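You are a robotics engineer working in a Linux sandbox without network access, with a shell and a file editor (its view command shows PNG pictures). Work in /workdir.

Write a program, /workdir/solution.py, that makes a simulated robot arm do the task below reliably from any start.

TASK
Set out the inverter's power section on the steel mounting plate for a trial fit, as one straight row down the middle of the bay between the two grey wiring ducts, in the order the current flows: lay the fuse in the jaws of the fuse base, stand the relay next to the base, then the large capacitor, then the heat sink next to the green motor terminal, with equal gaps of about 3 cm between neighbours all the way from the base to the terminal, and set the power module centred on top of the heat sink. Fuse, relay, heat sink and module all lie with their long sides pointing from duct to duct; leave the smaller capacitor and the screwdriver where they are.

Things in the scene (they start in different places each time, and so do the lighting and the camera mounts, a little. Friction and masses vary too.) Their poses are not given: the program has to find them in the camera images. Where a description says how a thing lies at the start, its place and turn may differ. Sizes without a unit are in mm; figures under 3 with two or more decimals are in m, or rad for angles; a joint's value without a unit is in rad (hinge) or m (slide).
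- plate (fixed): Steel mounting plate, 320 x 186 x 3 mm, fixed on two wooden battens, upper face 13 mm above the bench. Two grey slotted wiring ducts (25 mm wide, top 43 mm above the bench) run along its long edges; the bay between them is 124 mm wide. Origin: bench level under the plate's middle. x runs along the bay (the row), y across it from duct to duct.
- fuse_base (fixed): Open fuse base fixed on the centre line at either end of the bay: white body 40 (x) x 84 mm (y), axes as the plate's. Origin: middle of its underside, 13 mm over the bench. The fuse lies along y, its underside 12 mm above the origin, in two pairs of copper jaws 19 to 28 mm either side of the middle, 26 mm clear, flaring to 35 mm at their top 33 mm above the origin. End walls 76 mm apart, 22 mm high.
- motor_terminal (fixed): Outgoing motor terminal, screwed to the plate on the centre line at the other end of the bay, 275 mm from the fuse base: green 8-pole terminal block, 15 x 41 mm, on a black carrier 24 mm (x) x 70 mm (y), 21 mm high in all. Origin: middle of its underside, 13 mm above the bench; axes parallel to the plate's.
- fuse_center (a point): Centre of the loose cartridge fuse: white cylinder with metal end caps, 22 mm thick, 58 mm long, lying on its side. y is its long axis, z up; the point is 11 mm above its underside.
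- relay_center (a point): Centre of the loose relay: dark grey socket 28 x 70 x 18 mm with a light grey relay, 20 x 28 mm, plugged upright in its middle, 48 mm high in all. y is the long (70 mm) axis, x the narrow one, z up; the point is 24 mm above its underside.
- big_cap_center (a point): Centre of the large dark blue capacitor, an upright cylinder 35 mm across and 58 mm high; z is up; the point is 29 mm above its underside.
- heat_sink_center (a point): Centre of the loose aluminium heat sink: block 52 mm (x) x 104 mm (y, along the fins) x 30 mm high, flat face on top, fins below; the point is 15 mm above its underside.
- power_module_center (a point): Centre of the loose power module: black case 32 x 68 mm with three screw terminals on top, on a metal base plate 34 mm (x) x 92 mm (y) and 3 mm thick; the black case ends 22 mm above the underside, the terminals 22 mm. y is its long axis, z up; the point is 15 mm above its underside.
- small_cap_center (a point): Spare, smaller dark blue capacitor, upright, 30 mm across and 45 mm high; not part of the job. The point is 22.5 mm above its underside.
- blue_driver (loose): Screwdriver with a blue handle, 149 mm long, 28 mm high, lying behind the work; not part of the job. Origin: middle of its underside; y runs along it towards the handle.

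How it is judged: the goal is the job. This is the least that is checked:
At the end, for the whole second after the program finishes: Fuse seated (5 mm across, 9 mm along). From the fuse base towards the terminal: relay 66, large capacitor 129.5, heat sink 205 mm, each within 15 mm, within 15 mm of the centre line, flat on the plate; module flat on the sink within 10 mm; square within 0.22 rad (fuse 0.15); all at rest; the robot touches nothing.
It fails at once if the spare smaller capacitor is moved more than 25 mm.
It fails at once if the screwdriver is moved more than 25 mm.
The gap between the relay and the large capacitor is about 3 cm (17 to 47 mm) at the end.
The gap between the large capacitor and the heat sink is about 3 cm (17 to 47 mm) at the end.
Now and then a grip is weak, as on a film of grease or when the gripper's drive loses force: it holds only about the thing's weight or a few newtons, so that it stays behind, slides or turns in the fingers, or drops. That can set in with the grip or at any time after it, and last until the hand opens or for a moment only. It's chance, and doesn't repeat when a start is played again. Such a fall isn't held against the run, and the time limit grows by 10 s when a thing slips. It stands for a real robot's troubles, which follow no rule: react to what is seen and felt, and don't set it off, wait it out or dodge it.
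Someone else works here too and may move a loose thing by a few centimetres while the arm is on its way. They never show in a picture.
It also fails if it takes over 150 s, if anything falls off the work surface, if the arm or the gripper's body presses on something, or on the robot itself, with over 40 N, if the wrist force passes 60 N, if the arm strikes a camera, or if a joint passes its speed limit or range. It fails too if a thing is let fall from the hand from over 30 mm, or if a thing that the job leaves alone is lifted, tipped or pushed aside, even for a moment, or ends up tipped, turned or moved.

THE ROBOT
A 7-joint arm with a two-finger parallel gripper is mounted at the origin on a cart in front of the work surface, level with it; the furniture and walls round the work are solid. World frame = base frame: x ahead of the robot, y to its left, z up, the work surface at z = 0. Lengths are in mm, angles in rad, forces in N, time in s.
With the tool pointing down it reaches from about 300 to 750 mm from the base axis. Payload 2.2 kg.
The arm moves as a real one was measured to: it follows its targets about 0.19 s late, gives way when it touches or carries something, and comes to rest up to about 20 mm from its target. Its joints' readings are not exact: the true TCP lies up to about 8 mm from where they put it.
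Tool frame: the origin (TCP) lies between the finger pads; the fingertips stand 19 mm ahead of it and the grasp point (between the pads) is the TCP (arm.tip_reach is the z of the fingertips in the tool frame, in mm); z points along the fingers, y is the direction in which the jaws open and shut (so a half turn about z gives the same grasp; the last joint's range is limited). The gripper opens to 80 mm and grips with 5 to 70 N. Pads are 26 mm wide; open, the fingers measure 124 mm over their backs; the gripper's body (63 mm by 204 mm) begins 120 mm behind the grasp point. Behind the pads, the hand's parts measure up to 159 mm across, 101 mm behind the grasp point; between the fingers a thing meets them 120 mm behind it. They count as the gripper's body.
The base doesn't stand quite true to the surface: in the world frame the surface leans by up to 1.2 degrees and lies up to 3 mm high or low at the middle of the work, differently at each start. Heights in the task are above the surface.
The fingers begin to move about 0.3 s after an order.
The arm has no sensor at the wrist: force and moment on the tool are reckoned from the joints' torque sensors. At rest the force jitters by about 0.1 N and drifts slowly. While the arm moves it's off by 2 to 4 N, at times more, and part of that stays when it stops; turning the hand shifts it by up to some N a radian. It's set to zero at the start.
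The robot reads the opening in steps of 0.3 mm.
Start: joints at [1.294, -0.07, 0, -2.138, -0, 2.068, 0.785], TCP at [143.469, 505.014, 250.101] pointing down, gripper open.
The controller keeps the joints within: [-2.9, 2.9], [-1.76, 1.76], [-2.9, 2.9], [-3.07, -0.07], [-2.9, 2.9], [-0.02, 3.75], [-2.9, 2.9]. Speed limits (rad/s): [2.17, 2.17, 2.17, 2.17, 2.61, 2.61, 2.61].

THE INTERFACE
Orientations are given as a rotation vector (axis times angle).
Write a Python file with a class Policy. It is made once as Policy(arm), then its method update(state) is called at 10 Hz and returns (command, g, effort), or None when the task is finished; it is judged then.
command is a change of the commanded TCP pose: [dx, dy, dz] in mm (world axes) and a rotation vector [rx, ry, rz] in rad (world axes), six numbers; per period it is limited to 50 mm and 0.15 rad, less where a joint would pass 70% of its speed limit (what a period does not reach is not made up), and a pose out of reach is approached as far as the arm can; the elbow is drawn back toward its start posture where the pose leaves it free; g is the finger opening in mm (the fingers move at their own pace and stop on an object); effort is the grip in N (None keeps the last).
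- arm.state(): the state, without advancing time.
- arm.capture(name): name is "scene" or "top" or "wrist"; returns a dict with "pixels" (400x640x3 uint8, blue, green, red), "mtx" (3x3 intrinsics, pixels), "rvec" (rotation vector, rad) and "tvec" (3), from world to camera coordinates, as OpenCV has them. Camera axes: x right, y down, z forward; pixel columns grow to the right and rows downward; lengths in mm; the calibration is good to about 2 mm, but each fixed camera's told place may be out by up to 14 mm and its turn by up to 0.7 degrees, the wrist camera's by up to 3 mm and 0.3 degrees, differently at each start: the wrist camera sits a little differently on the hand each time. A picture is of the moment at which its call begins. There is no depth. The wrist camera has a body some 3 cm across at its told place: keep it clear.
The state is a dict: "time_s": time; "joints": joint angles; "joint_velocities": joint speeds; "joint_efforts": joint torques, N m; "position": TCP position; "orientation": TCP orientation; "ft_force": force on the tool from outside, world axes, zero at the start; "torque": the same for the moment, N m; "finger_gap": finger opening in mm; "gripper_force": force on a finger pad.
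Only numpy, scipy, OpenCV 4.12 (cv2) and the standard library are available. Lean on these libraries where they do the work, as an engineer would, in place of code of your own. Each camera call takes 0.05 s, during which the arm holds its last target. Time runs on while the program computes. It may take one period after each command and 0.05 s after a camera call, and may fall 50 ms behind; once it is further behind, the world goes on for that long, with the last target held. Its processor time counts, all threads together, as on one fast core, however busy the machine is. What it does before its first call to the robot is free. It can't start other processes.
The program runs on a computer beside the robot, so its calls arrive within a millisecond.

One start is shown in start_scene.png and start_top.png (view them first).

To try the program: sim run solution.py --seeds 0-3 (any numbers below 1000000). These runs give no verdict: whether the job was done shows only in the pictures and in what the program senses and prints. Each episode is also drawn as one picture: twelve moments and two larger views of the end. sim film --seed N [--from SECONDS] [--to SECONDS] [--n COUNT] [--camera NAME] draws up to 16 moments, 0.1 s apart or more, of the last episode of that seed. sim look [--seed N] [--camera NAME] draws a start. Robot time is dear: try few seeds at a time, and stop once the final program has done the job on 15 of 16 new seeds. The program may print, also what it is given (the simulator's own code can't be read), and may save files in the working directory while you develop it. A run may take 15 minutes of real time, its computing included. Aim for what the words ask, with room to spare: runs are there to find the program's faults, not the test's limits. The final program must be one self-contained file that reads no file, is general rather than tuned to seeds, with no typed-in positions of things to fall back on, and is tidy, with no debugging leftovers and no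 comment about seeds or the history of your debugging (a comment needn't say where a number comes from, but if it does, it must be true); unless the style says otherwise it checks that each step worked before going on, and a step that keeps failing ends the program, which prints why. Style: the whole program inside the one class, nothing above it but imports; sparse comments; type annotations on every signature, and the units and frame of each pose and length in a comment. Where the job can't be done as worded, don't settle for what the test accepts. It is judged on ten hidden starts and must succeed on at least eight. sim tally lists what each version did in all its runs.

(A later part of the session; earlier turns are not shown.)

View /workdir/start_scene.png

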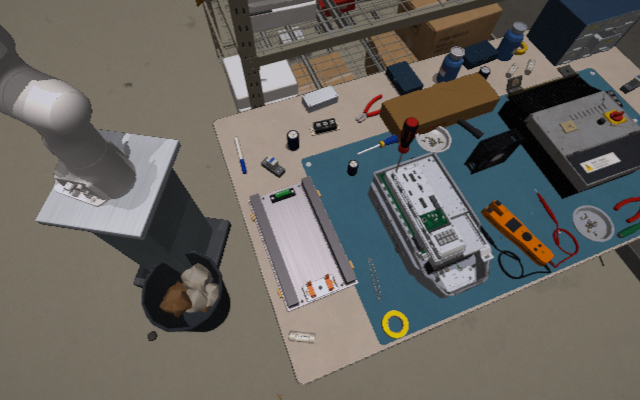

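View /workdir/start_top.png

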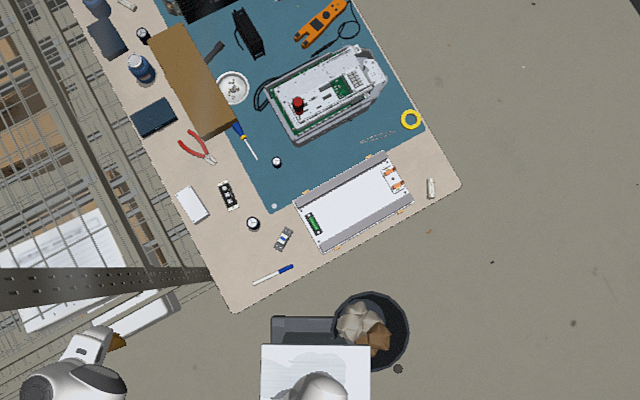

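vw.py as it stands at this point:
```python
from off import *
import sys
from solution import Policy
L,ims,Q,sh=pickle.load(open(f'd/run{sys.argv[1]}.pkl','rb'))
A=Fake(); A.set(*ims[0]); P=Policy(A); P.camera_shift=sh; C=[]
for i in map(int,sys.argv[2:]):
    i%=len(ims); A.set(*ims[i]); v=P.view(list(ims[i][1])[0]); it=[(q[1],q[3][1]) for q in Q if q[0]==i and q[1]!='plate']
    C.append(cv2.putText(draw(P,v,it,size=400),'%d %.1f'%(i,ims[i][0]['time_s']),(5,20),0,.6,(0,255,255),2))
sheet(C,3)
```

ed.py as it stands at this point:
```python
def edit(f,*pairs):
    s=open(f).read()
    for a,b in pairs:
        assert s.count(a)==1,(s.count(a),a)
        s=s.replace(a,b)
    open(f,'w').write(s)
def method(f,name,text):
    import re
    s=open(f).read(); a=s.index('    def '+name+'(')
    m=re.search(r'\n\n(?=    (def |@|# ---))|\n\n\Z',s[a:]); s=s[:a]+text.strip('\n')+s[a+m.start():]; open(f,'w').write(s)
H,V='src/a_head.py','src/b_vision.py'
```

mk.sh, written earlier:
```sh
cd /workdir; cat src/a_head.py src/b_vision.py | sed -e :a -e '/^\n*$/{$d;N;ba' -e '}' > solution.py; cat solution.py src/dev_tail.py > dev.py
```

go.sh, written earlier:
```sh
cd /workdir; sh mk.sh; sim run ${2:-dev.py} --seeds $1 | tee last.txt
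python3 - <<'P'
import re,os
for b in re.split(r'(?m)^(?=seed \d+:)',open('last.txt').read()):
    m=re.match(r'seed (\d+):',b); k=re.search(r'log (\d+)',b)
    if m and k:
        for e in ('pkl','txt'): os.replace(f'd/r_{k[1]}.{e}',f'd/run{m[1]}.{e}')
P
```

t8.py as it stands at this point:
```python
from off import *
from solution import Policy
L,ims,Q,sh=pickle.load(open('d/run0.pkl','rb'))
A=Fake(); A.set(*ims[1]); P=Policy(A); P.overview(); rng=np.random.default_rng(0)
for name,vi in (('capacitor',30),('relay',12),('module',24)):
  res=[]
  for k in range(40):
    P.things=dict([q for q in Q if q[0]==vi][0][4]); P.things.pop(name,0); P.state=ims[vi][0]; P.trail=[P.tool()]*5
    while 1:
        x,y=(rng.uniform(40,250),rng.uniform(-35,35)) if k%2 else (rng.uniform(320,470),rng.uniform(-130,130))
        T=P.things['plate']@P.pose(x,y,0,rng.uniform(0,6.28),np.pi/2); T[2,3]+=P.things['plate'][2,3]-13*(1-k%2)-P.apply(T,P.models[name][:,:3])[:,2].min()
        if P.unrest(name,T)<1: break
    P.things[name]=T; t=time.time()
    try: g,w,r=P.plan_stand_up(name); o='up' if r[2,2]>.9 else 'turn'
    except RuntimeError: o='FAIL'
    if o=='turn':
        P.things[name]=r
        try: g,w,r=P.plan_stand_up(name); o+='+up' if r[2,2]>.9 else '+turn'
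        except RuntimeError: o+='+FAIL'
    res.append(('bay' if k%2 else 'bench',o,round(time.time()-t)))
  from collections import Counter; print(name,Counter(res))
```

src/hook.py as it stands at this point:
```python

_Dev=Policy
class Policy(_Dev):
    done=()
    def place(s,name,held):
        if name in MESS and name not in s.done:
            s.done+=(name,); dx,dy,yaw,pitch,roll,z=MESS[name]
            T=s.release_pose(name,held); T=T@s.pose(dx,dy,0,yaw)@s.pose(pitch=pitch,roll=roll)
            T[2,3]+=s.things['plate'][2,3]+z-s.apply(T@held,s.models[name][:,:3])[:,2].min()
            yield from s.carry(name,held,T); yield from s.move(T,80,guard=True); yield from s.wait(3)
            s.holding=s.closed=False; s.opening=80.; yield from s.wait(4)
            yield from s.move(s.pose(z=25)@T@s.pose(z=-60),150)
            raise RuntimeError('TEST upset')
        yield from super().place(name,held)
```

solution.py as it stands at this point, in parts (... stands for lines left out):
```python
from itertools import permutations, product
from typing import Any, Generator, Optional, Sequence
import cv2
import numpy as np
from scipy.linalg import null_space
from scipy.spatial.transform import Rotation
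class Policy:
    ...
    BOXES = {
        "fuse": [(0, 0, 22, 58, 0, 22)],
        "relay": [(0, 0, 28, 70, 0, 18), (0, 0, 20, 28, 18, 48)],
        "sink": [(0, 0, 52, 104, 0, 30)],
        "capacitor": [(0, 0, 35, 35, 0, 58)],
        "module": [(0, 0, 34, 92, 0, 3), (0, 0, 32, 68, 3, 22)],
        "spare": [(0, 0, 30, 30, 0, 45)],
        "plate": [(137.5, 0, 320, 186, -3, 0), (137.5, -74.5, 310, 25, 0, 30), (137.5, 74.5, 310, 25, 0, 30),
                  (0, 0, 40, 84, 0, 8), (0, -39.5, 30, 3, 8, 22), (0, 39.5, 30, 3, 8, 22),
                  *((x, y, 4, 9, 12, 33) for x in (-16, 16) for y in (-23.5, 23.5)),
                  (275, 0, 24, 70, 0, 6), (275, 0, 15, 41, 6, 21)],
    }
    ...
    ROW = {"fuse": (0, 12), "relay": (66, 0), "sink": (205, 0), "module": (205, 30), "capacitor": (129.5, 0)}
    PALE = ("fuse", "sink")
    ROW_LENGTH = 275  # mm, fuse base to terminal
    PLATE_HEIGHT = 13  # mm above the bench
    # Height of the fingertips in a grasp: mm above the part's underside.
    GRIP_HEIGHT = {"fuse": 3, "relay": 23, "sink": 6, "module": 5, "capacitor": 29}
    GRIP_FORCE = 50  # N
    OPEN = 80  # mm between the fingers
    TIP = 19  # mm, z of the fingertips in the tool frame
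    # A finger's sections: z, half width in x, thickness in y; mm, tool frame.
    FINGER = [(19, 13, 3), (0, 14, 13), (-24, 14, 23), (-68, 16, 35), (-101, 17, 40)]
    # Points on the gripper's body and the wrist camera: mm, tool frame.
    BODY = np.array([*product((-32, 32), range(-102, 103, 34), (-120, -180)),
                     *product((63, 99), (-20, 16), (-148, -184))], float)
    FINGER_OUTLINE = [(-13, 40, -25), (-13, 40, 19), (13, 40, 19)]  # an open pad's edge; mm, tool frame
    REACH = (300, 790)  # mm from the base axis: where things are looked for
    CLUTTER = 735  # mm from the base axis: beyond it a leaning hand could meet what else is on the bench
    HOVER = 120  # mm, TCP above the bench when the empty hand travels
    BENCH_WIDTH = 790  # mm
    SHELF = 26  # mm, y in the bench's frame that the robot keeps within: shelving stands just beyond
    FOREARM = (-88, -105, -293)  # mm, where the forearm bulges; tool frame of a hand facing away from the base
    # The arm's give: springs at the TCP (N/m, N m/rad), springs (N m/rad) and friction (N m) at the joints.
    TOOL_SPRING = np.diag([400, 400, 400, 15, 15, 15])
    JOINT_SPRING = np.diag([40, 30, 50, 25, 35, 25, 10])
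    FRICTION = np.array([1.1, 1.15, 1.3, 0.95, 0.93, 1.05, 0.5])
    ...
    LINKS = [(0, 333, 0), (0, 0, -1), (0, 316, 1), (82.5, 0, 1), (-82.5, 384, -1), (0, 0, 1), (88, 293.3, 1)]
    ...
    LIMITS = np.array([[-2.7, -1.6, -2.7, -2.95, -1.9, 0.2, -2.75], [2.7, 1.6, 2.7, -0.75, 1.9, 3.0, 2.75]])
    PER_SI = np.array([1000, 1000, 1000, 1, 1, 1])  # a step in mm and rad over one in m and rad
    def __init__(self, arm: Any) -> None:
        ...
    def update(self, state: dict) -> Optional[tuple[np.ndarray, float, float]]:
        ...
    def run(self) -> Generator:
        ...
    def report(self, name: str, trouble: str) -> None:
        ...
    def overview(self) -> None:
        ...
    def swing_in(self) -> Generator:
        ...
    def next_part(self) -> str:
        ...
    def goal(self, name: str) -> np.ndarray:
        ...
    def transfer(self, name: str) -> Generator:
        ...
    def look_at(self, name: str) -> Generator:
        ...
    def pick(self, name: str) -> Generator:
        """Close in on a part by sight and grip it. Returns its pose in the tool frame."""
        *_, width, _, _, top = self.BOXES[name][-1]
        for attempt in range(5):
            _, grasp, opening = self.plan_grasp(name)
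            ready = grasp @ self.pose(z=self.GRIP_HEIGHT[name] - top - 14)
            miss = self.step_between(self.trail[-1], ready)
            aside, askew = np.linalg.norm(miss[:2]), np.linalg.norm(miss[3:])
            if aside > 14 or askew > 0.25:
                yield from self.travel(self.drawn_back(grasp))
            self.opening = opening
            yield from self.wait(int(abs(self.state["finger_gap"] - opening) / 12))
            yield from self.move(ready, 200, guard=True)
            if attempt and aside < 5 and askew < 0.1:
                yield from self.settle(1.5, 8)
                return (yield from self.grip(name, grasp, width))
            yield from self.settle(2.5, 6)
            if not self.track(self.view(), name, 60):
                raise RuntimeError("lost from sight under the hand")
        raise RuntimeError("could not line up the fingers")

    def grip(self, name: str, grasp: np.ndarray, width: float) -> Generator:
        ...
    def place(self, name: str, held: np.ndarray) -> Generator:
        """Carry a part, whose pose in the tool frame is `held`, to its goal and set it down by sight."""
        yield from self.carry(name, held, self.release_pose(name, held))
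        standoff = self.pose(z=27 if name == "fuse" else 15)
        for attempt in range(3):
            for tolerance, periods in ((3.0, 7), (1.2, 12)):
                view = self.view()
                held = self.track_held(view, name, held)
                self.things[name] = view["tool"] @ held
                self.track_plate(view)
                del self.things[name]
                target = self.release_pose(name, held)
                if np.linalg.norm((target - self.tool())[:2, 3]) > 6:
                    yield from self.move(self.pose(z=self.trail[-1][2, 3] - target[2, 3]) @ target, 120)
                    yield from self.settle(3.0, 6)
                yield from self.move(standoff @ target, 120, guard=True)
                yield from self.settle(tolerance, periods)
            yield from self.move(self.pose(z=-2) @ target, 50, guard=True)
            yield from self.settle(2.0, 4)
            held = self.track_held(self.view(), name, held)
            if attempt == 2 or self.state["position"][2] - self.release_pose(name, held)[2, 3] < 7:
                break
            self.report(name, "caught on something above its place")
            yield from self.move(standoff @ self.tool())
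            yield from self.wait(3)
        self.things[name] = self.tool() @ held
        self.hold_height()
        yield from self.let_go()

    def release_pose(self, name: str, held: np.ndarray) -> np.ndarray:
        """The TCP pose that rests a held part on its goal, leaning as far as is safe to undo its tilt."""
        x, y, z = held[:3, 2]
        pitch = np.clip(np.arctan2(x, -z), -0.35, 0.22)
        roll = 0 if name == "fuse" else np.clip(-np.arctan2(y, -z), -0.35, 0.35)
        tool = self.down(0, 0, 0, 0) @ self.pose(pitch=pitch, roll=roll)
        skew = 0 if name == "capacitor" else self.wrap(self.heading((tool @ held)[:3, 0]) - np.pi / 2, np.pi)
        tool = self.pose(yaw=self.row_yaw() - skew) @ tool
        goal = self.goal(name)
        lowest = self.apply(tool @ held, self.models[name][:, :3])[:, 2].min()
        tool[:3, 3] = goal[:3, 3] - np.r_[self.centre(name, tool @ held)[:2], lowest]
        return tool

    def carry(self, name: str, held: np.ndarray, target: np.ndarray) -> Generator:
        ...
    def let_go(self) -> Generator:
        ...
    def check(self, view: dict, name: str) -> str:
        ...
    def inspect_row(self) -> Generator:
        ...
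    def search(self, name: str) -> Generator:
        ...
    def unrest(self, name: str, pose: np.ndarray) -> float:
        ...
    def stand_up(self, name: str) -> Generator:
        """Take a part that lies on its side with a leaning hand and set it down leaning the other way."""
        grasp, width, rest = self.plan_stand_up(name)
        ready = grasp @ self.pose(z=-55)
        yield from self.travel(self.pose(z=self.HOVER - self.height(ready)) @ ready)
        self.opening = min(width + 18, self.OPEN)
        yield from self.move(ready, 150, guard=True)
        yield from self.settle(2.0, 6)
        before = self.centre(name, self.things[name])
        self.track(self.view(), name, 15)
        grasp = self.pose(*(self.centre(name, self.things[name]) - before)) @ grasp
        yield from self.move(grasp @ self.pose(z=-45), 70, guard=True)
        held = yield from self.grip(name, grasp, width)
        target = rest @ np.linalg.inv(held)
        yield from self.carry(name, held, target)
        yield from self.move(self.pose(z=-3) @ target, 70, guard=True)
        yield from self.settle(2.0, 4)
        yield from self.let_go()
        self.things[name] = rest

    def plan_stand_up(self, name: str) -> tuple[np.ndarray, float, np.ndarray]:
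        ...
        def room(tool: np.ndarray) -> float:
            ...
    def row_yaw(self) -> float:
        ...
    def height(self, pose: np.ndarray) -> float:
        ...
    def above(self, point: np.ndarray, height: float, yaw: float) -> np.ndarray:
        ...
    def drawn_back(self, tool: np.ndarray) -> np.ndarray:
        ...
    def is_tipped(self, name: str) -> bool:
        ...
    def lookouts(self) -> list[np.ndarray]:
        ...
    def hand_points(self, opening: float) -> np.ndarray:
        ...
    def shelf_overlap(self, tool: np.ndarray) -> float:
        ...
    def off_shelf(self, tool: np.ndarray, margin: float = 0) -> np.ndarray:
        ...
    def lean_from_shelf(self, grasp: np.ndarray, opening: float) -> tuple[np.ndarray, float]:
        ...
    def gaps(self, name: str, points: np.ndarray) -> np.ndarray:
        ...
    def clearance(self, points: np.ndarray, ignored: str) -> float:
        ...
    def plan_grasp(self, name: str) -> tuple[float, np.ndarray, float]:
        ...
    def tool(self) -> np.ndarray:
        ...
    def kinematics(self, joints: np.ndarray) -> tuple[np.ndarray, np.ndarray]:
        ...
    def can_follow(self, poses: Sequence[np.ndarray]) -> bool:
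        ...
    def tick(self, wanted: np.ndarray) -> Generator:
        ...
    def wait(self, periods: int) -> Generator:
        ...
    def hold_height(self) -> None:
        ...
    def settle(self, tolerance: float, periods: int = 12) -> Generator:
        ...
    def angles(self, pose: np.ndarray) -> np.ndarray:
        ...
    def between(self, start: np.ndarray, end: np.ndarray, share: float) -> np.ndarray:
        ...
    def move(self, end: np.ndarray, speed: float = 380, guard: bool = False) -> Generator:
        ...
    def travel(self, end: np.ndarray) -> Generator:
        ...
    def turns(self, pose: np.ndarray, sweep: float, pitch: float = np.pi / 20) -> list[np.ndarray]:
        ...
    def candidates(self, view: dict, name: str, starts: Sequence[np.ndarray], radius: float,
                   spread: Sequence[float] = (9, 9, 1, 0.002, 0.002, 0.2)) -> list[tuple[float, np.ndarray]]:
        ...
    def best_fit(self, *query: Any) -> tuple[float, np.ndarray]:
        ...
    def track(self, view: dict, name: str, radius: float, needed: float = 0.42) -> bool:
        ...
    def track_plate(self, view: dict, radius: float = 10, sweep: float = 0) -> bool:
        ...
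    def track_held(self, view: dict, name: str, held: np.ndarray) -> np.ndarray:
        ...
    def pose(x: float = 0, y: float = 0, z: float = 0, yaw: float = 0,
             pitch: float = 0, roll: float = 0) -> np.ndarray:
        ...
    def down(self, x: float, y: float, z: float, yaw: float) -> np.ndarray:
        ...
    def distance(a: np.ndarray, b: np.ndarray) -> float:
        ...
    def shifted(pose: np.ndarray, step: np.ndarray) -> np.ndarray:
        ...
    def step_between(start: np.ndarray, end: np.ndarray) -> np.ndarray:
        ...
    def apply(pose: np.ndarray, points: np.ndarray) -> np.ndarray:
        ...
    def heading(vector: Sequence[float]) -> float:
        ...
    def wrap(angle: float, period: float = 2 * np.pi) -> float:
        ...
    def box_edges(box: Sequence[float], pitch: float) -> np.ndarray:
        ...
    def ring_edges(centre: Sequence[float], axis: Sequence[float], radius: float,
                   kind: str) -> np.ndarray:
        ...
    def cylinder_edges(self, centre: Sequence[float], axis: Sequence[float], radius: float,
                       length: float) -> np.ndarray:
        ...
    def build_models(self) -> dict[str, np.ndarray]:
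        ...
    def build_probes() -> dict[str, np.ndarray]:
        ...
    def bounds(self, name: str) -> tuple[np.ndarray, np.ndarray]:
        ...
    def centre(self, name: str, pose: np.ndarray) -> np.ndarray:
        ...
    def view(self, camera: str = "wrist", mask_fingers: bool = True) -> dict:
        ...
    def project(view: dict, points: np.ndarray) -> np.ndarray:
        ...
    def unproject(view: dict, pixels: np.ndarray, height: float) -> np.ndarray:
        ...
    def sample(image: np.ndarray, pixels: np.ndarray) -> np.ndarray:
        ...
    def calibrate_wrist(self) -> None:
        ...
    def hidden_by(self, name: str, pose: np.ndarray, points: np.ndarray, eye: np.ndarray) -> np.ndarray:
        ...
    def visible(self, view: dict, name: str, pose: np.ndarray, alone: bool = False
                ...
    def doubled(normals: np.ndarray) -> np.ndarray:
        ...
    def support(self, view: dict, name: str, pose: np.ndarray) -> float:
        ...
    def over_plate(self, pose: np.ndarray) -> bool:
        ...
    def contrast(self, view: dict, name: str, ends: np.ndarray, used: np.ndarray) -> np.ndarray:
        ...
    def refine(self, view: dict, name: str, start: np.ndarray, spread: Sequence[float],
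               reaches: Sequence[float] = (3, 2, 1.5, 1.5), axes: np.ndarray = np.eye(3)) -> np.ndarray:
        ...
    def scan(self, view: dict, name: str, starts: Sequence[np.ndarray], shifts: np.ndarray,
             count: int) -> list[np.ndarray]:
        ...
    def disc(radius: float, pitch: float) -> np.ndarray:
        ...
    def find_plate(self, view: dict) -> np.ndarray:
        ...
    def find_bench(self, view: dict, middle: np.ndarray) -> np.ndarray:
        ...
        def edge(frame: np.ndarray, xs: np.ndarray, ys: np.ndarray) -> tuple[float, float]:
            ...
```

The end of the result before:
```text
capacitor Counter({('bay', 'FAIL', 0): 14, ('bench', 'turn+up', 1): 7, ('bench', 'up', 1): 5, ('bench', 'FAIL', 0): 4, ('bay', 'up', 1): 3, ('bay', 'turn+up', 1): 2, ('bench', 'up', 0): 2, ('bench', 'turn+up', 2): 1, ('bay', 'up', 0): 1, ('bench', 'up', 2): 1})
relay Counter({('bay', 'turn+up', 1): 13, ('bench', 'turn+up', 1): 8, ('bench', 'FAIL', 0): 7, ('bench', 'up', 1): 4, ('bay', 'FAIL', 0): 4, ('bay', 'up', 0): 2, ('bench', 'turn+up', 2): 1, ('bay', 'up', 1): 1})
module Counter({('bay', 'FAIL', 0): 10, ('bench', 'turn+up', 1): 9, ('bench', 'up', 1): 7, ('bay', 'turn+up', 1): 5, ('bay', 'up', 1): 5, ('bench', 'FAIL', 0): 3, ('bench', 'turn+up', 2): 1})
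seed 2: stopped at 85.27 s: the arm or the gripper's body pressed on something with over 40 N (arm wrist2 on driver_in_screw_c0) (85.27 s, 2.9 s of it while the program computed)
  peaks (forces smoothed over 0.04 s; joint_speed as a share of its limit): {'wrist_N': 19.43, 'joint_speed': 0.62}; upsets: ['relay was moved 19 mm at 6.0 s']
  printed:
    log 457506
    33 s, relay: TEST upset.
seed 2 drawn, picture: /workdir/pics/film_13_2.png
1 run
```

```bash
cd /workdir; grep -E '^([3-8][0-9])' d/run2.txt | cut -c1-150; sim film --seed 2 --from 32 --to 85.2 --n 16 --camera scene; sim film --seed 2 --from 80 --to 85.2 --n 4 --camera scene; python3 vw.py 2 11 12 13 14 15 16 17 18 19
```

View /workdir/pics/part_3_2.png

View /workdir/pics/part_4_2.png

View /workdir/m.png

```text
33.4 v10 LETGO [-22.68, 55.78, -23.68, 0.05, -0.0, 0.0] [-5.9  4.2 12.2]
37.0 v11 plate True 0.61 [601.8, -178.3, 10.7] [1.984, 0.005, -0.002]
37.0 v11 fit relay 197 0.71 [582.1, -125.7, -2.0] [-0.992, 0.007, 0.03] d [-34.6, 83.0, 0.1] h 0.6
37.0 v11 fit relay 197 0.80 [585.8, -129.4, 11.0] [-0.982, 0.018, 0.009] d [-30.8, 79.3, 0.2] h 13.6
37.0 v11 fit relay 197 0.57 [601.9, -139.2, 40.9] [-0.977, -0.035, 0.048] d [-14.7, 69.4, 0.0] h 43.3
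39.0 v12 fit relay 12 0.77 [586.4, -127.8, 9.5] [-0.986, 0.015, 0.008] d [0.5, 1.5, -1.5] h 12.0
40.4 v13 fit relay 12 0.81 [586.4, -127.4, 10.5] [-0.984, 0.013, 0.008] d [0.0, 0.4, 1.0] h 13.0
41.2 v13 GRIP relay open 36 room 10.6
43.2 v13 gripped 18.9 51.63439627387561 [-0.05, -0.26, -0.17, -0.0, 0.0, 0.0] [-1.6 -2.1  0. ]
44.4 v14 held relay 0.79 [0.5, 0.1, 41.8] [1.571, 0.001, -3.132] was [0.5, -0.5, 41.8] [1.571, -0.013, -3.131]
44.4 v14 plate True 0.60 [603.7, -175.8, 13.4] [1.989, 0.006, -0.001]
45.2 v15 held relay 0.80 [0.5, 0.1, 41.7] [1.571, 0.001, -3.133] was [0.5, 0.1, 41.8] [1.571, 0.001, -3.132]
45.2 v15 plate True 0.56 [603.4, -175.7, 13.3] [1.988, 0.006, -0.0]
46.5 v16 held relay 0.79 [0.4, 0.1, 41.7] [1.571, 0.001, -3.135] was [0.5, 0.1, 41.7] [1.571, 0.001, -3.133]
46.5 v16 LETGO [-1.7, 0.03, 0.0, 0.0, 0.0, -0.0] [ 1.  -1.1 -0.1]
48.5 v17 plate True 0.62 [603.4, -175.5, 14.3] [1.988, 0.005, -0.001]
48.5 v17 fit relay 14 0.75 [576.9, -116.4, 13.9] [1.979, 0.005, -0.001] d [0.2, -1.2, -0.1] h 12.9
50.7 v18 fit sink 12 0.86 [494.0, 315.2, 4.1] [-0.629, -0.01, 0.006] d [-0.0, -0.9, -0.9] h 5.0
50.7 v18 fit capacitor 12 0.94 [590.9, 251.3, 4.9] [0.04, -0.006, 0.0] d [-1.8, -0.3, 0.7] h 5.4
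51.9 v19 fit sink 12 0.88 [493.2, 316.0, 4.7] [-0.63, -0.009, 0.007] d [-0.8, 0.8, 0.7] h 5.7
52.8 v19 GRIP sink open 74 room 31.7
54.8 v19 gripped 49.896 49.55623073547031 [-0.64, -0.23, 0.47, -0.0, 0.0, 0.0] [-0.9 -1.3  0.6]
57.4 v20 held sink 0.75 [0.2, 1.3, 26.1] [1.571, 0.076, 3.118] was [0.1, 1.9, 26.5] [1.57, 0.082, 3.119]
57.4 v20 plate True 0.66 [604.1, -174.0, 15.2] [1.989, 0.004, -0.001]
58.6 v21 held sink 0.69 [0.2, 1.0, 26.0] [1.569, 0.066, 3.118] was [0.2, 1.3, 26.1] [1.571, 0.076, 3.118]
58.6 v21 plate True 0.63 [604.0, -173.4, 15.2] [1.99, 0.004, -0.001]
61.0 v22 held sink 0.73 [0.5, 1.1, 25.9] [1.569, 0.066, 3.122] was [0.2, 1.0, 26.0] [1.569, 0.066, 3.118]
61.0 v22 LETGO [-1.98, 0.47, 0.0, 0.0, -0.0, 0.0] [-1.3 -1.5 -3.4]
63.1 v23 plate True 0.67 [604.4, -175.0, 15.5] [1.987, 0.003, -0.002]
63.1 v23 fit sink 14 0.67 [521.0, 13.1, 14.6] [1.997, 0.003, -0.002] d [-0.4, 0.6, -0.3] h 12.7
65.0 v24 fit module 12 0.83 [644.9, -310.5, 4.5] [-1.186, -0.003, 0.004] d [-1.8, -4.3, -0.2] h 1.6
66.3 v25 fit module 12 0.74 [645.2, -309.5, 5.8] [-1.186, -0.002, 0.003] d [0.2, 1.0, 1.3] h 2.8
67.4 v25 GRIP module open 54 room 70.2
69.2 v25 gripped 30.491999999999997 50.000228583812714 [-0.72, 0.44, -0.33, 0.0, 0.0, 0.0] [ 0.5 -1.7 -0.5]
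72.2 v26 held module 0.80 [0.7, 0.0, 23.7] [1.57, 0.009, -3.138] was [0.6, 0.8, 23.7] [1.571, 0.006, -3.137]
72.2 v26 plate True 0.67 [604.6, -174.2, 15.6] [1.989, 0.003, -0.002]
73.3 v27 held module 0.83 [0.7, -0.1, 23.8] [1.571, 0.005, -3.139] was [0.7, 0.0, 23.7] [1.57, 0.009, -3.138]
73.3 v27 plate True 0.65 [604.4, -173.9, 15.3] [1.989, 0.002, -0.002]
75.5 v28 held module 0.77 [0.6, -0.2, 23.8] [1.571, -0.003, -3.139] was [0.7, -0.1, 23.8] [1.571, 0.005, -3.139]
75.5 v28 LETGO [-0.48, -0.01, 0.0, -0.0, -0.01, -0.0] [-2.5 -1.2  0.1]
77.4 v29 plate True 0.67 [604.6, -174.4, 15.8] [1.988, 0.002, -0.002]
77.4 v29 fit module 14 0.85 [519.5, 12.4, 45.2] [1.982, 0.002, -0.002] d [-1.6, -1.3, 0.2] h 42.9
79.1 v30 fit capacitor 12 0.93 [590.7, 252.0, 6.3] [0.197, -0.007, 0.001] d [-0.2, 0.7, 1.4] h 4.0
79.1 v30 fit spare 12 0.93 [651.4, 147.3, 3.9] [0.171, -0.005, -0.001] d [-2.6, -4.9, 0.1] h 1.4
80.0 v31 fit capacitor 12 0.92 [590.8, 252.3, 6.7] [0.214, -0.007, 0.001] d [0.1, 0.3, 0.4] h 4.5
80.4 v31 GRIP capacitor open 57 room 61.4
82.5 v31 gripped 32.004 49.99491602182388 [-1.28, 0.0, -1.14, -0.0, 0.0, -0.0] [-0.8 -2.2 -2.4]
picture: /workdir/pics/part_3_2.png
picture: /workdir/pics/part_4_2.png
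```

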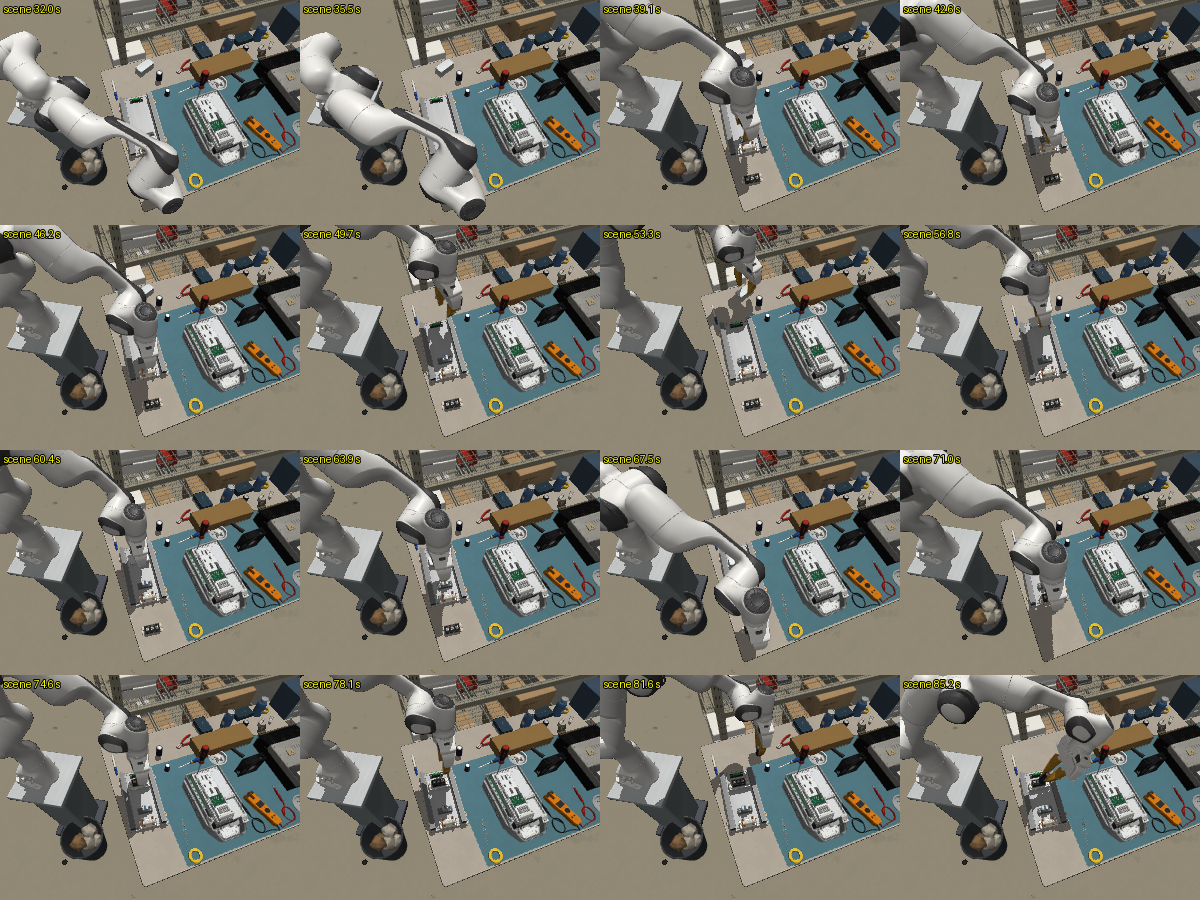

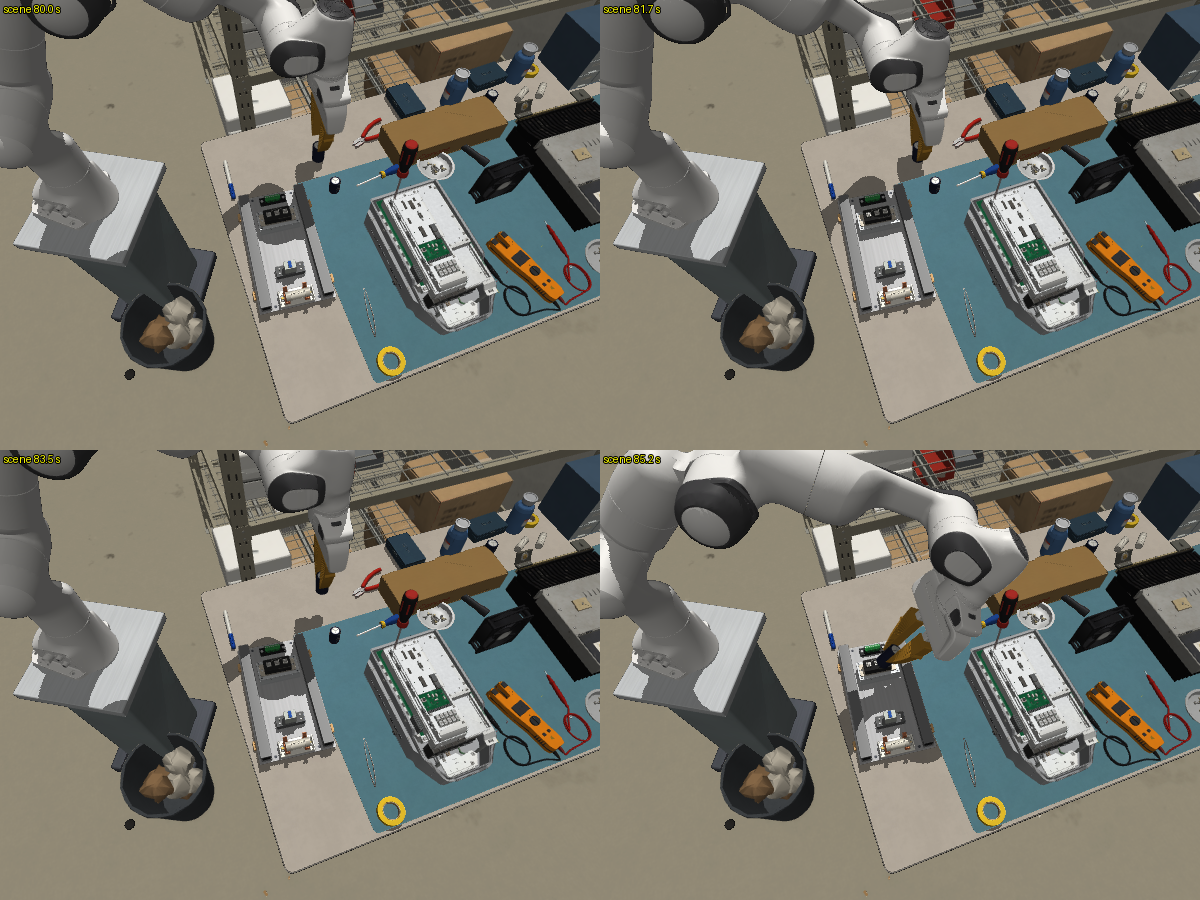

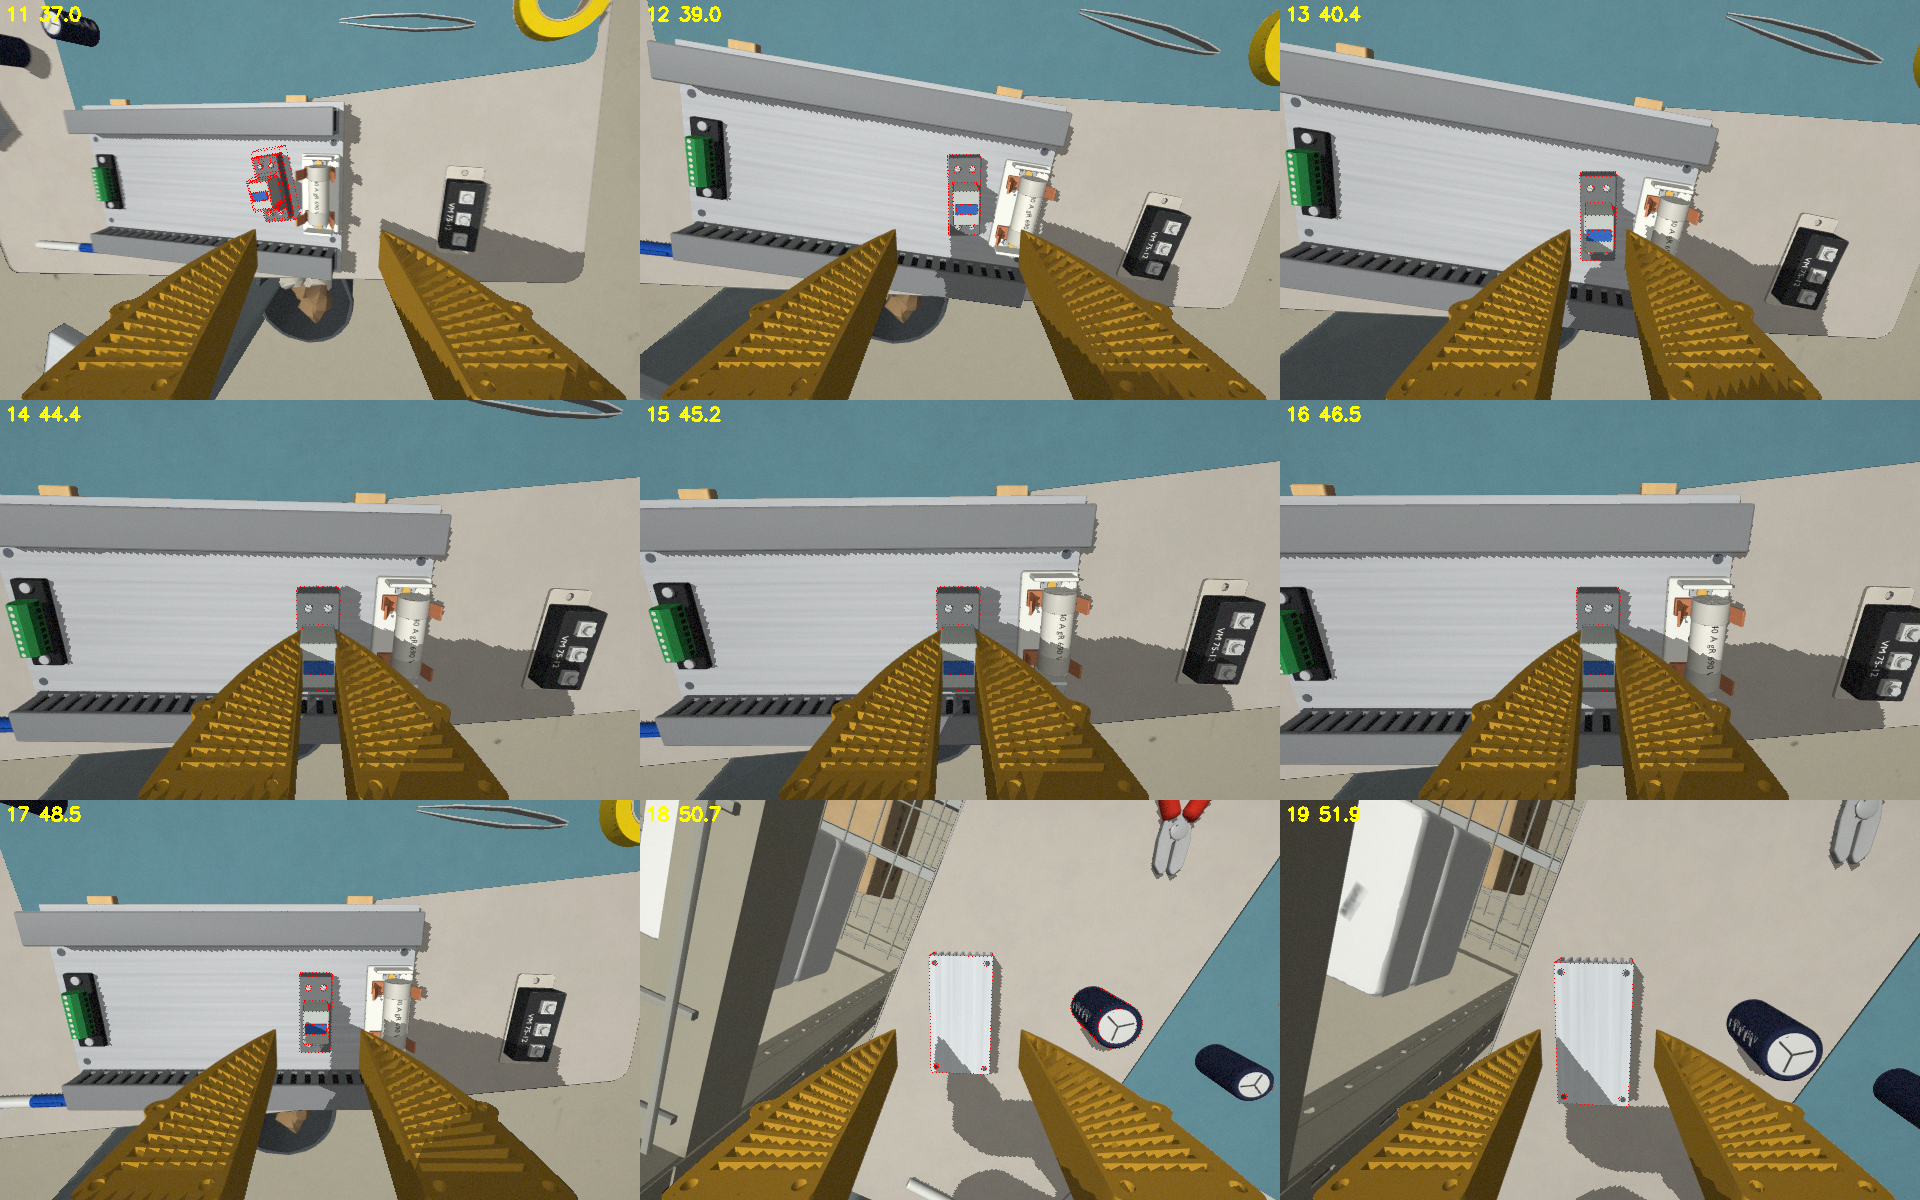

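```bash
cd /workdir; python3 - <<'E'
from ed import *
edit(H,('''    # Points on the gripper's body and the wrist camera: mm, tool frame.''','''    # Points on the gripper's body, the wrist camera and the last joint's housing: mm, tool frame.'''),
('''(-148, -184))], float)''','''(-148, -184)), *product((-45, 45), (-45, 45), (-370,))], float)'''),
('np.arctan2(x, -z), -0.35, 0.22','np.arctan2(x, -z), -0.12, 0.22'),
('''            yield from self.move(self.pose(z=-2) @ target, 50, guard=True)
''','''            # A part that still hangs askew is pressed on until it pivots flat between the pads.
            askew = self.centre(name, target @ held)[2] - self.centre(name, self.goal(name))[2]
            yield from self.move(self.pose(z=-max(askew, 2)) @ target, 50, guard=True)
'''),
('''        grasp, width, rest = self.plan_stand_up(name)
''','''        *_, size_x, size_y, _, _ = self.BOXES[name][-1]
        width = size_y if abs(self.things[name][2, 0]) > 0.7 else size_x
        grasp, opening, rest = self.plan_stand_up(name, width)
'''),
('        self.opening = min(width + 18, self.OPEN)\n','        self.opening = opening\n        yield from self.wait(2)\n'),
('CLUTTER = 735','CLUTTER = 745'))
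method(H,'plan_stand_up','''
    def plan_stand_up(self, name: str, width: float) -> tuple[np.ndarray, float, np.ndarray]:
        """The grasp across `width` mm, the opening (mm) and the part's pose afterwards. Where the hand
        cannot lean towards the part's top, the part is only laid down again in a better place."""
        pose, top = self.things[name], self.BOXES[name][-1][5]
        if width > self.OPEN - 10 or pose[2, 2] < -0.7:
            raise RuntimeError("it lies in a way that the hand cannot right")
        body = self.models[name][::3, :3]
        towards = self.heading(pose[:3, 2])
        slope = np.arcsin(pose[2, 2])
        floor = self.apply(pose, body)[:, 2].min()
        lying = self.pose(pitch=slope) @ self.pose(yaw=-towards) @ self.pose(*-self.centre(name, pose)) @ pose
        lying[2, 3] -= self.apply(lying, body)[:, 2].min()
        spots = [self.above(spot, 0, 0)[:3, 3] for spot in self.vacated] + [self.goal(name)[:3, 3]]

        def room(tool: np.ndarray, hand: np.ndarray) -> float:
            points = self.apply(tool, hand)
            leans_out = tool[2, 2] > -0.95 and np.hypot(points[:, 0], points[:, 1]).max() > self.CLUTTER
            return -np.inf if leans_out or self.shelf_overlap(tool) > 0 else min(self.clearance(points, name), 15)

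        grasps = []
        for lean, flip in product((0.8, 0.55, 1.0, 0), (0, np.pi)):
            choices = []
            for margin, share in product((4, 9), (0.72,) if lean else (0.72, 0.55)):
                opening = min(width + 2 * margin, self.OPEN)
                hand = self.hand_points(opening)
                point = self.apply(pose, np.array([0, 0, share * top]))
                grasp = self.pose(*point, towards, lean - slope if lean else 0) @ self.down(0, 0, 0, flip)
                grasp = grasp if lean else self.lean_from_shelf(grasp, opening)[0]
                grasp[2, 3] += max(floor + 3 - self.apply(grasp, hand)[:, 2].min(), 0)
                choices.append((min(room(grasp, hand), margin), lean, grasp, opening))
            grasps.append(max(choices, key=lambda choice: choice[0]))
        options, hand = [], self.hand_points(width + 9)
        for (grasp_room, lean, grasp, opening), spot, turn in product(grasps, spots, np.arange(12) * np.pi / 6):
            if grasp_room > (-2 if lean else -20):
                rest = self.pose(*spot, self.heading(spot) + turn) @ (np.eye(4) if lean else lying)
                target = rest @ np.linalg.inv(pose) @ grasp
                rest_room = min(room(target, hand), self.clearance(self.apply(self.pose(z=15) @ rest, body), name))
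                merit = 30 - 10 * abs(lean - 0.8) if lean else -10 * np.sin(turn)
                swing = abs(self.angles(target)[0] - self.angles(grasp)[0])
                if rest_room > 4:
                    options.append((merit + 3 * grasp_room + rest_room - swing, grasp, opening, target, rest))
        up = self.pose(z=70)
        for _, grasp, opening, target, rest in sorted(options, key=lambda option: -option[0]):
            if self.can_follow([up @ grasp @ self.pose(z=-55), grasp, up @ grasp, up @ target, target,
                                self.drawn_back(target)]):
                return grasp, opening, rest
        raise RuntimeError("no room to stand it up")
''')
edit('t8.py',('    try: g,w,r=P.plan_stand_up(name); o=','    try: g,w,r=P.plan_stand_up(name,P.BOXES[name][-1][3]); o='),('g,w,r=P.plan_stand_up(name); o+','g,w,r=P.plan_stand_up(name,P.BOXES[name][-1][3]); o+'))
edit('src/hook.py',('            yield from s.carry','            assert s.can_follow([s.pose(z=60)@T,T])\n            yield from s.carry'),('s.wait(4)','s.wait(9)'),('s.opening=80.','s.opening=s.state["finger_gap"]+30'),('s.pose(z=25)@T@s.pose(z=-60)','s.pose(z=50)@T@s.pose(z=-25)'))
E
sh mk.sh; OMP_NUM_THREADS=1 python3 t8.py
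(cat dev.py; echo "MESS={'capacitor':(0,-260,1.57,.9,0,-11),'relay':(0,-230,0,0,.9,-11)}"; cat src/hook.py) > dev2.py
python3 - <<'E'
s=open('dev2.py').read()
# topple by nudging the top with closed fingers instead of leaning the hand
a=s.index("            s.done+=(name,)"); b=s.index("            raise RuntimeError('TEST")
s=s[:a]+'''            s.done+=(name,)
            yield from super().place(name,held)
            yaw=s.row_yaw()+MESS[name]; G=s.goal(name); top=s.BOXES[name][-1][5]
            T=s.down(*(G[:3,3]+(0,0,top+10)),yaw); s.opening=0.
            yield from s.move(T@s.pose(0,42,-40)); yield from s.wait(8); yield from s.move(T@s.pose(0,42,0),100); yield from s.wait(3)
            yield from s.move(T@s.pose(0,-28,0),90); yield from s.move(T@s.pose(0,-28,-50)); del s.things[name]
'''+s[b:]
s=s.replace("MESS={'capacitor':(0,-260,1.57,.9,0,-11),'relay':(0,-230,0,0,.9,-11)}","MESS={'relay':0}")
open('dev2.py','w').write(s); open('src/hook2.py','w').write(s[s.index('\n_Dev=Policy'):])
E
sh go.sh 2 dev2.py;  grep -E '^([3-7][0-9])' d/run2.txt | cut -c1-150
```

```text
capacitor Counter({('bench', 'turn+turn', 0): 13, ('bay', 'turn+turn', 0): 13, ('bay', 'up', 1): 3, ('bench', 'up', 1): 2, ('bay', 'turn+turn', 1): 2, ('bench', 'turn+up', 1): 2, ('bay', 'up', 0): 2, ('bench', 'turn+turn', 1): 2, ('bench', 'turn+turn', 2): 1})
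relay Counter({('bench', 'turn+turn', 0): 10, ('bay', 'turn+turn', 0): 10, ('bench', 'turn+up', 1): 7, ('bay', 'turn+up', 1): 5, ('bay', 'up', 0): 3, ('bench', 'turn+turn', 1): 2, ('bay', 'up', 1): 2, ('bench', 'up', 0): 1})
module Counter({('bench', 'turn+up', 1): 13, ('bay', 'turn+up', 1): 13, ('bay', 'up', 1): 5, ('bench', 'up', 1): 5, ('bay', 'up', 0): 2, ('bench', 'turn+up', 2): 1, ('bench', 'up', 0): 1})
seed 2: stopped at 160.01 s: out of time (160.01 s, 23.99 s of it while the program computed)
  peaks (forces smoothed over 0.04 s; joint_speed as a share of its limit): {'wrist_N': 22.28, 'joint_speed': 0.64}; upsets: ['relay was moved 19 mm at 6.0 s']
  printed:
    log 457506
    21 s, fuse: caught on something above its place.
    29 s, out of place: fuse.
    48 s, relay: TEST upset.
    128 s, fuse: not where it seemed to be.
seed 2 drawn, picture: /workdir/pics/film_14_2.png
1 run
31.2 v12 fit relay 12 0.28 [432.0, 172.5, 2.1] [-1.332, -0.002, 0.004] d [-2.1, -12.9, -0.1] h 3.5
31.2 v12 fit relay 70 0.84 [449.4, 176.9, 2.0] [-1.204, -0.003, 0.004] d [15.3, -8.6, -0.2] h 3.3
31.2 v12 fit sink 12 0.87 [494.0, 316.1, 4.9] [-0.625, -0.009, 0.005] d [1.7, 1.2, 1.6] h 6.4
33.1 v13 fit relay 12 0.85 [448.6, 177.1, 1.5] [-1.211, -0.003, 0.004] d [-0.8, 0.3, -0.5] h 2.8
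34.0 v13 GRIP relay open 42 room 58.1
36.0 v13 gripped 18.144000000000002 49.99981865286827 [-0.64, -0.56, -0.08, -0.0, 0.0, -0.0] [-0.4 -2.6 -0.7]
38.5 v14 held relay 0.80 [0.6, 0.1, 41.9] [1.57, -0.001, -3.134] was [1.0, -0.3, 41.9] [1.568, 0.002, -3.134]
38.5 v14 plate True 0.58 [603.4, -175.3, 13.7] [1.988, 0.003, -0.002]
39.4 v15 held relay 0.82 [0.6, 0.1, 42.0] [1.571, -0.002, -3.134] was [0.6, 0.1, 41.9] [1.57, -0.001, -3.134]
39.4 v15 plate True 0.60 [603.3, -174.9, 14.2] [1.988, 0.003, -0.002]
41.5 v16 held relay 0.80 [0.5, 0.1, 42.0] [1.572, -0.001, -3.135] was [0.6, 0.1, 42.0] [1.571, -0.002, -3.134]
41.5 v16 LETGO [0.2, 0.55, 0.0, -0.0, -0.0, 0.0] [-0.7 -1.6  0.1]
47.6 v16 LETGO [3.34, 0.12, -14.31, 0.0, 0.0, -0.0] [-0.9 -1.5 -1.5]
49.4 v17 plate True 0.62 [604.0, -176.9, 14.3] [1.986, 0.003, -0.002]
49.4 v17 fit relay 195 0.74 [553.8, -77.8, 1.3] [-1.145, 0.011, 0.0] d [-11.4, 11.1, 0.4] h 0.4
49.4 v17 fit relay 195 0.78 [556.9, -77.8, 13.9] [-1.151, -0.012, 0.006] d [-8.3, 11.2, -0.0] h 13.0
49.4 v17 fit relay 195 0.56 [560.4, -78.8, 43.7] [-1.143, 0.009, -0.061] d [-4.8, 10.2, -0.2] h 42.8
51.2 v18 fit relay 12 0.85 [556.2, -77.0, 12.2] [-1.151, -0.012, 0.004] d [-0.7, 0.8, -1.7] h 11.3
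51.2 v18 fit fuse 12 0.19 [611.2, -184.6, 42.2] [-1.039, -0.0, 1.065] d [7.7, -8.1, -0.1] h 40.9
51.2 v18 fit fuse 50 0.48 [603.2, -149.4, 42.1] [-0.394, -0.012, 1.09] d [-0.3, 27.1, -0.2] h 40.9
52.4 v19 fit relay 12 0.84 [555.9, -76.7, 11.9] [-1.152, -0.012, 0.004] d [-0.3, 0.3, -0.3] h 11.0
53.3 v19 GRIP relay open 42 room 20.9
55.3 v19 gripped 18.144000000000002 49.99909266829491 [-1.43, 0.34, -0.38, 0.0, 0.0, 0.0] [-1.8 -2.   0.1]
56.7 v20 held relay 0.81 [1.5, 0.5, 41.7] [1.569, 0.015, -3.135] was [1.4, 1.3, 41.6] [1.573, 0.015, -3.135]
56.7 v20 plate True 0.62 [603.3, -175.1, 14.1] [1.988, 0.002, -0.002]
57.3 v21 held relay 0.85 [1.4, 0.4, 41.8] [1.569, 0.014, -3.136] was [1.5, 0.5, 41.7] [1.569, 0.015, -3.135]
57.3 v21 plate True 0.60 [603.3, -175.0, 14.2] [1.988, 0.002, -0.003]
58.5 v22 held relay 0.82 [1.2, 0.2, 41.8] [1.57, 0.002, -3.138] was [1.4, 0.4, 41.8] [1.569, 0.014, -3.136]
58.5 v22 LETGO [0.8, 0.04, 0.0, -0.0, -0.0, -0.0] [-0.9 -1.7 -0.8]
60.5 v23 plate True 0.63 [603.5, -175.7, 13.9] [1.988, 0.002, -0.003]
60.5 v23 fit relay 14 0.75 [578.5, -115.3, 13.7] [1.981, 0.002, -0.002] d [1.7, 0.1, -0.1] h 12.9
62.7 v24 fit sink 12 0.86 [494.1, 315.3, 4.1] [-0.628, -0.009, 0.005] d [0.1, -0.8, -0.8] h 3.7
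62.7 v24 fit capacitor 12 0.95 [591.1, 250.8, 4.0] [0.028, -0.005, 0.0] d [-1.4, -1.0, -0.4] h 3.3
63.9 v25 fit sink 12 0.89 [493.2, 316.0, 4.7] [-0.629, -0.009, 0.006] d [-0.9, 0.7, 0.6] h 4.3
64.3 v25 GRIP sink open 74 room 32.5
66.3 v25 gripped 48.635999999999996 49.79656409709605 [-0.16, 0.3, -0.13, -0.0, 0.0, 0.0] [-0.3 -0.5 -1.1]
68.9 v26 held sink 0.74 [-0.7, 1.3, 25.6] [1.57, 0.078, 3.115] was [-0.6, 1.8, 25.9] [1.57, 0.082, 3.116]
68.9 v26 plate True 0.62 [604.1, -174.2, 15.0] [1.988, 0.001, -0.003]
70.0 v27 held sink 0.69 [-0.7, 0.8, 25.3] [1.57, 0.066, 3.116] was [-0.7, 1.3, 25.6] [1.57, 0.078, 3.115]
70.0 v27 plate True 0.63 [603.9, -173.5, 15.0] [1.989, 0.001, -0.003]
72.4 v28 held sink 0.71 [-0.4, 0.8, 25.4] [1.569, 0.066, 3.12] was [-0.7, 0.8, 25.3] [1.57, 0.066, 3.116]
72.4 v28 LETGO [-3.37, 0.78, 0.0, 0.0, 0.0, 0.0] [-0.1 -0.3  1.7]
74.5 v29 plate True 0.62 [604.4, -175.1, 15.1] [1.987, 0.0, -0.003]
74.5 v29 fit sink 14 0.69 [520.7, 13.1, 14.7] [1.991, 0.001, -0.004] d [-0.8, 0.7, -0.3] h 12.7
76.5 v30 fit module 12 0.83 [645.1, -310.4, 5.2] [-1.188, -0.003, 0.003] d [-1.7, -4.3, 0.4] h 3.1
76.5 v30 fit fuse 12 0.18 [603.2, -166.9, 42.7] [-1.416, 0.006, 1.022] d [-0.2, 9.6, 0.4] h 40.6
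76.5 v30 fit fuse 50 0.36 [645.9, -188.1, 42.4] [-2.147, 0.0, 1.1] d [42.4, -11.6, 0.1] h 40.2
77.8 v31 fit module 12 0.74 [644.9, -309.6, 5.7] [-1.187, -0.003, 0.002] d [-0.2, 0.8, 0.6] h 3.6
78.2 v31 GRIP module open 54 room 69.3
```

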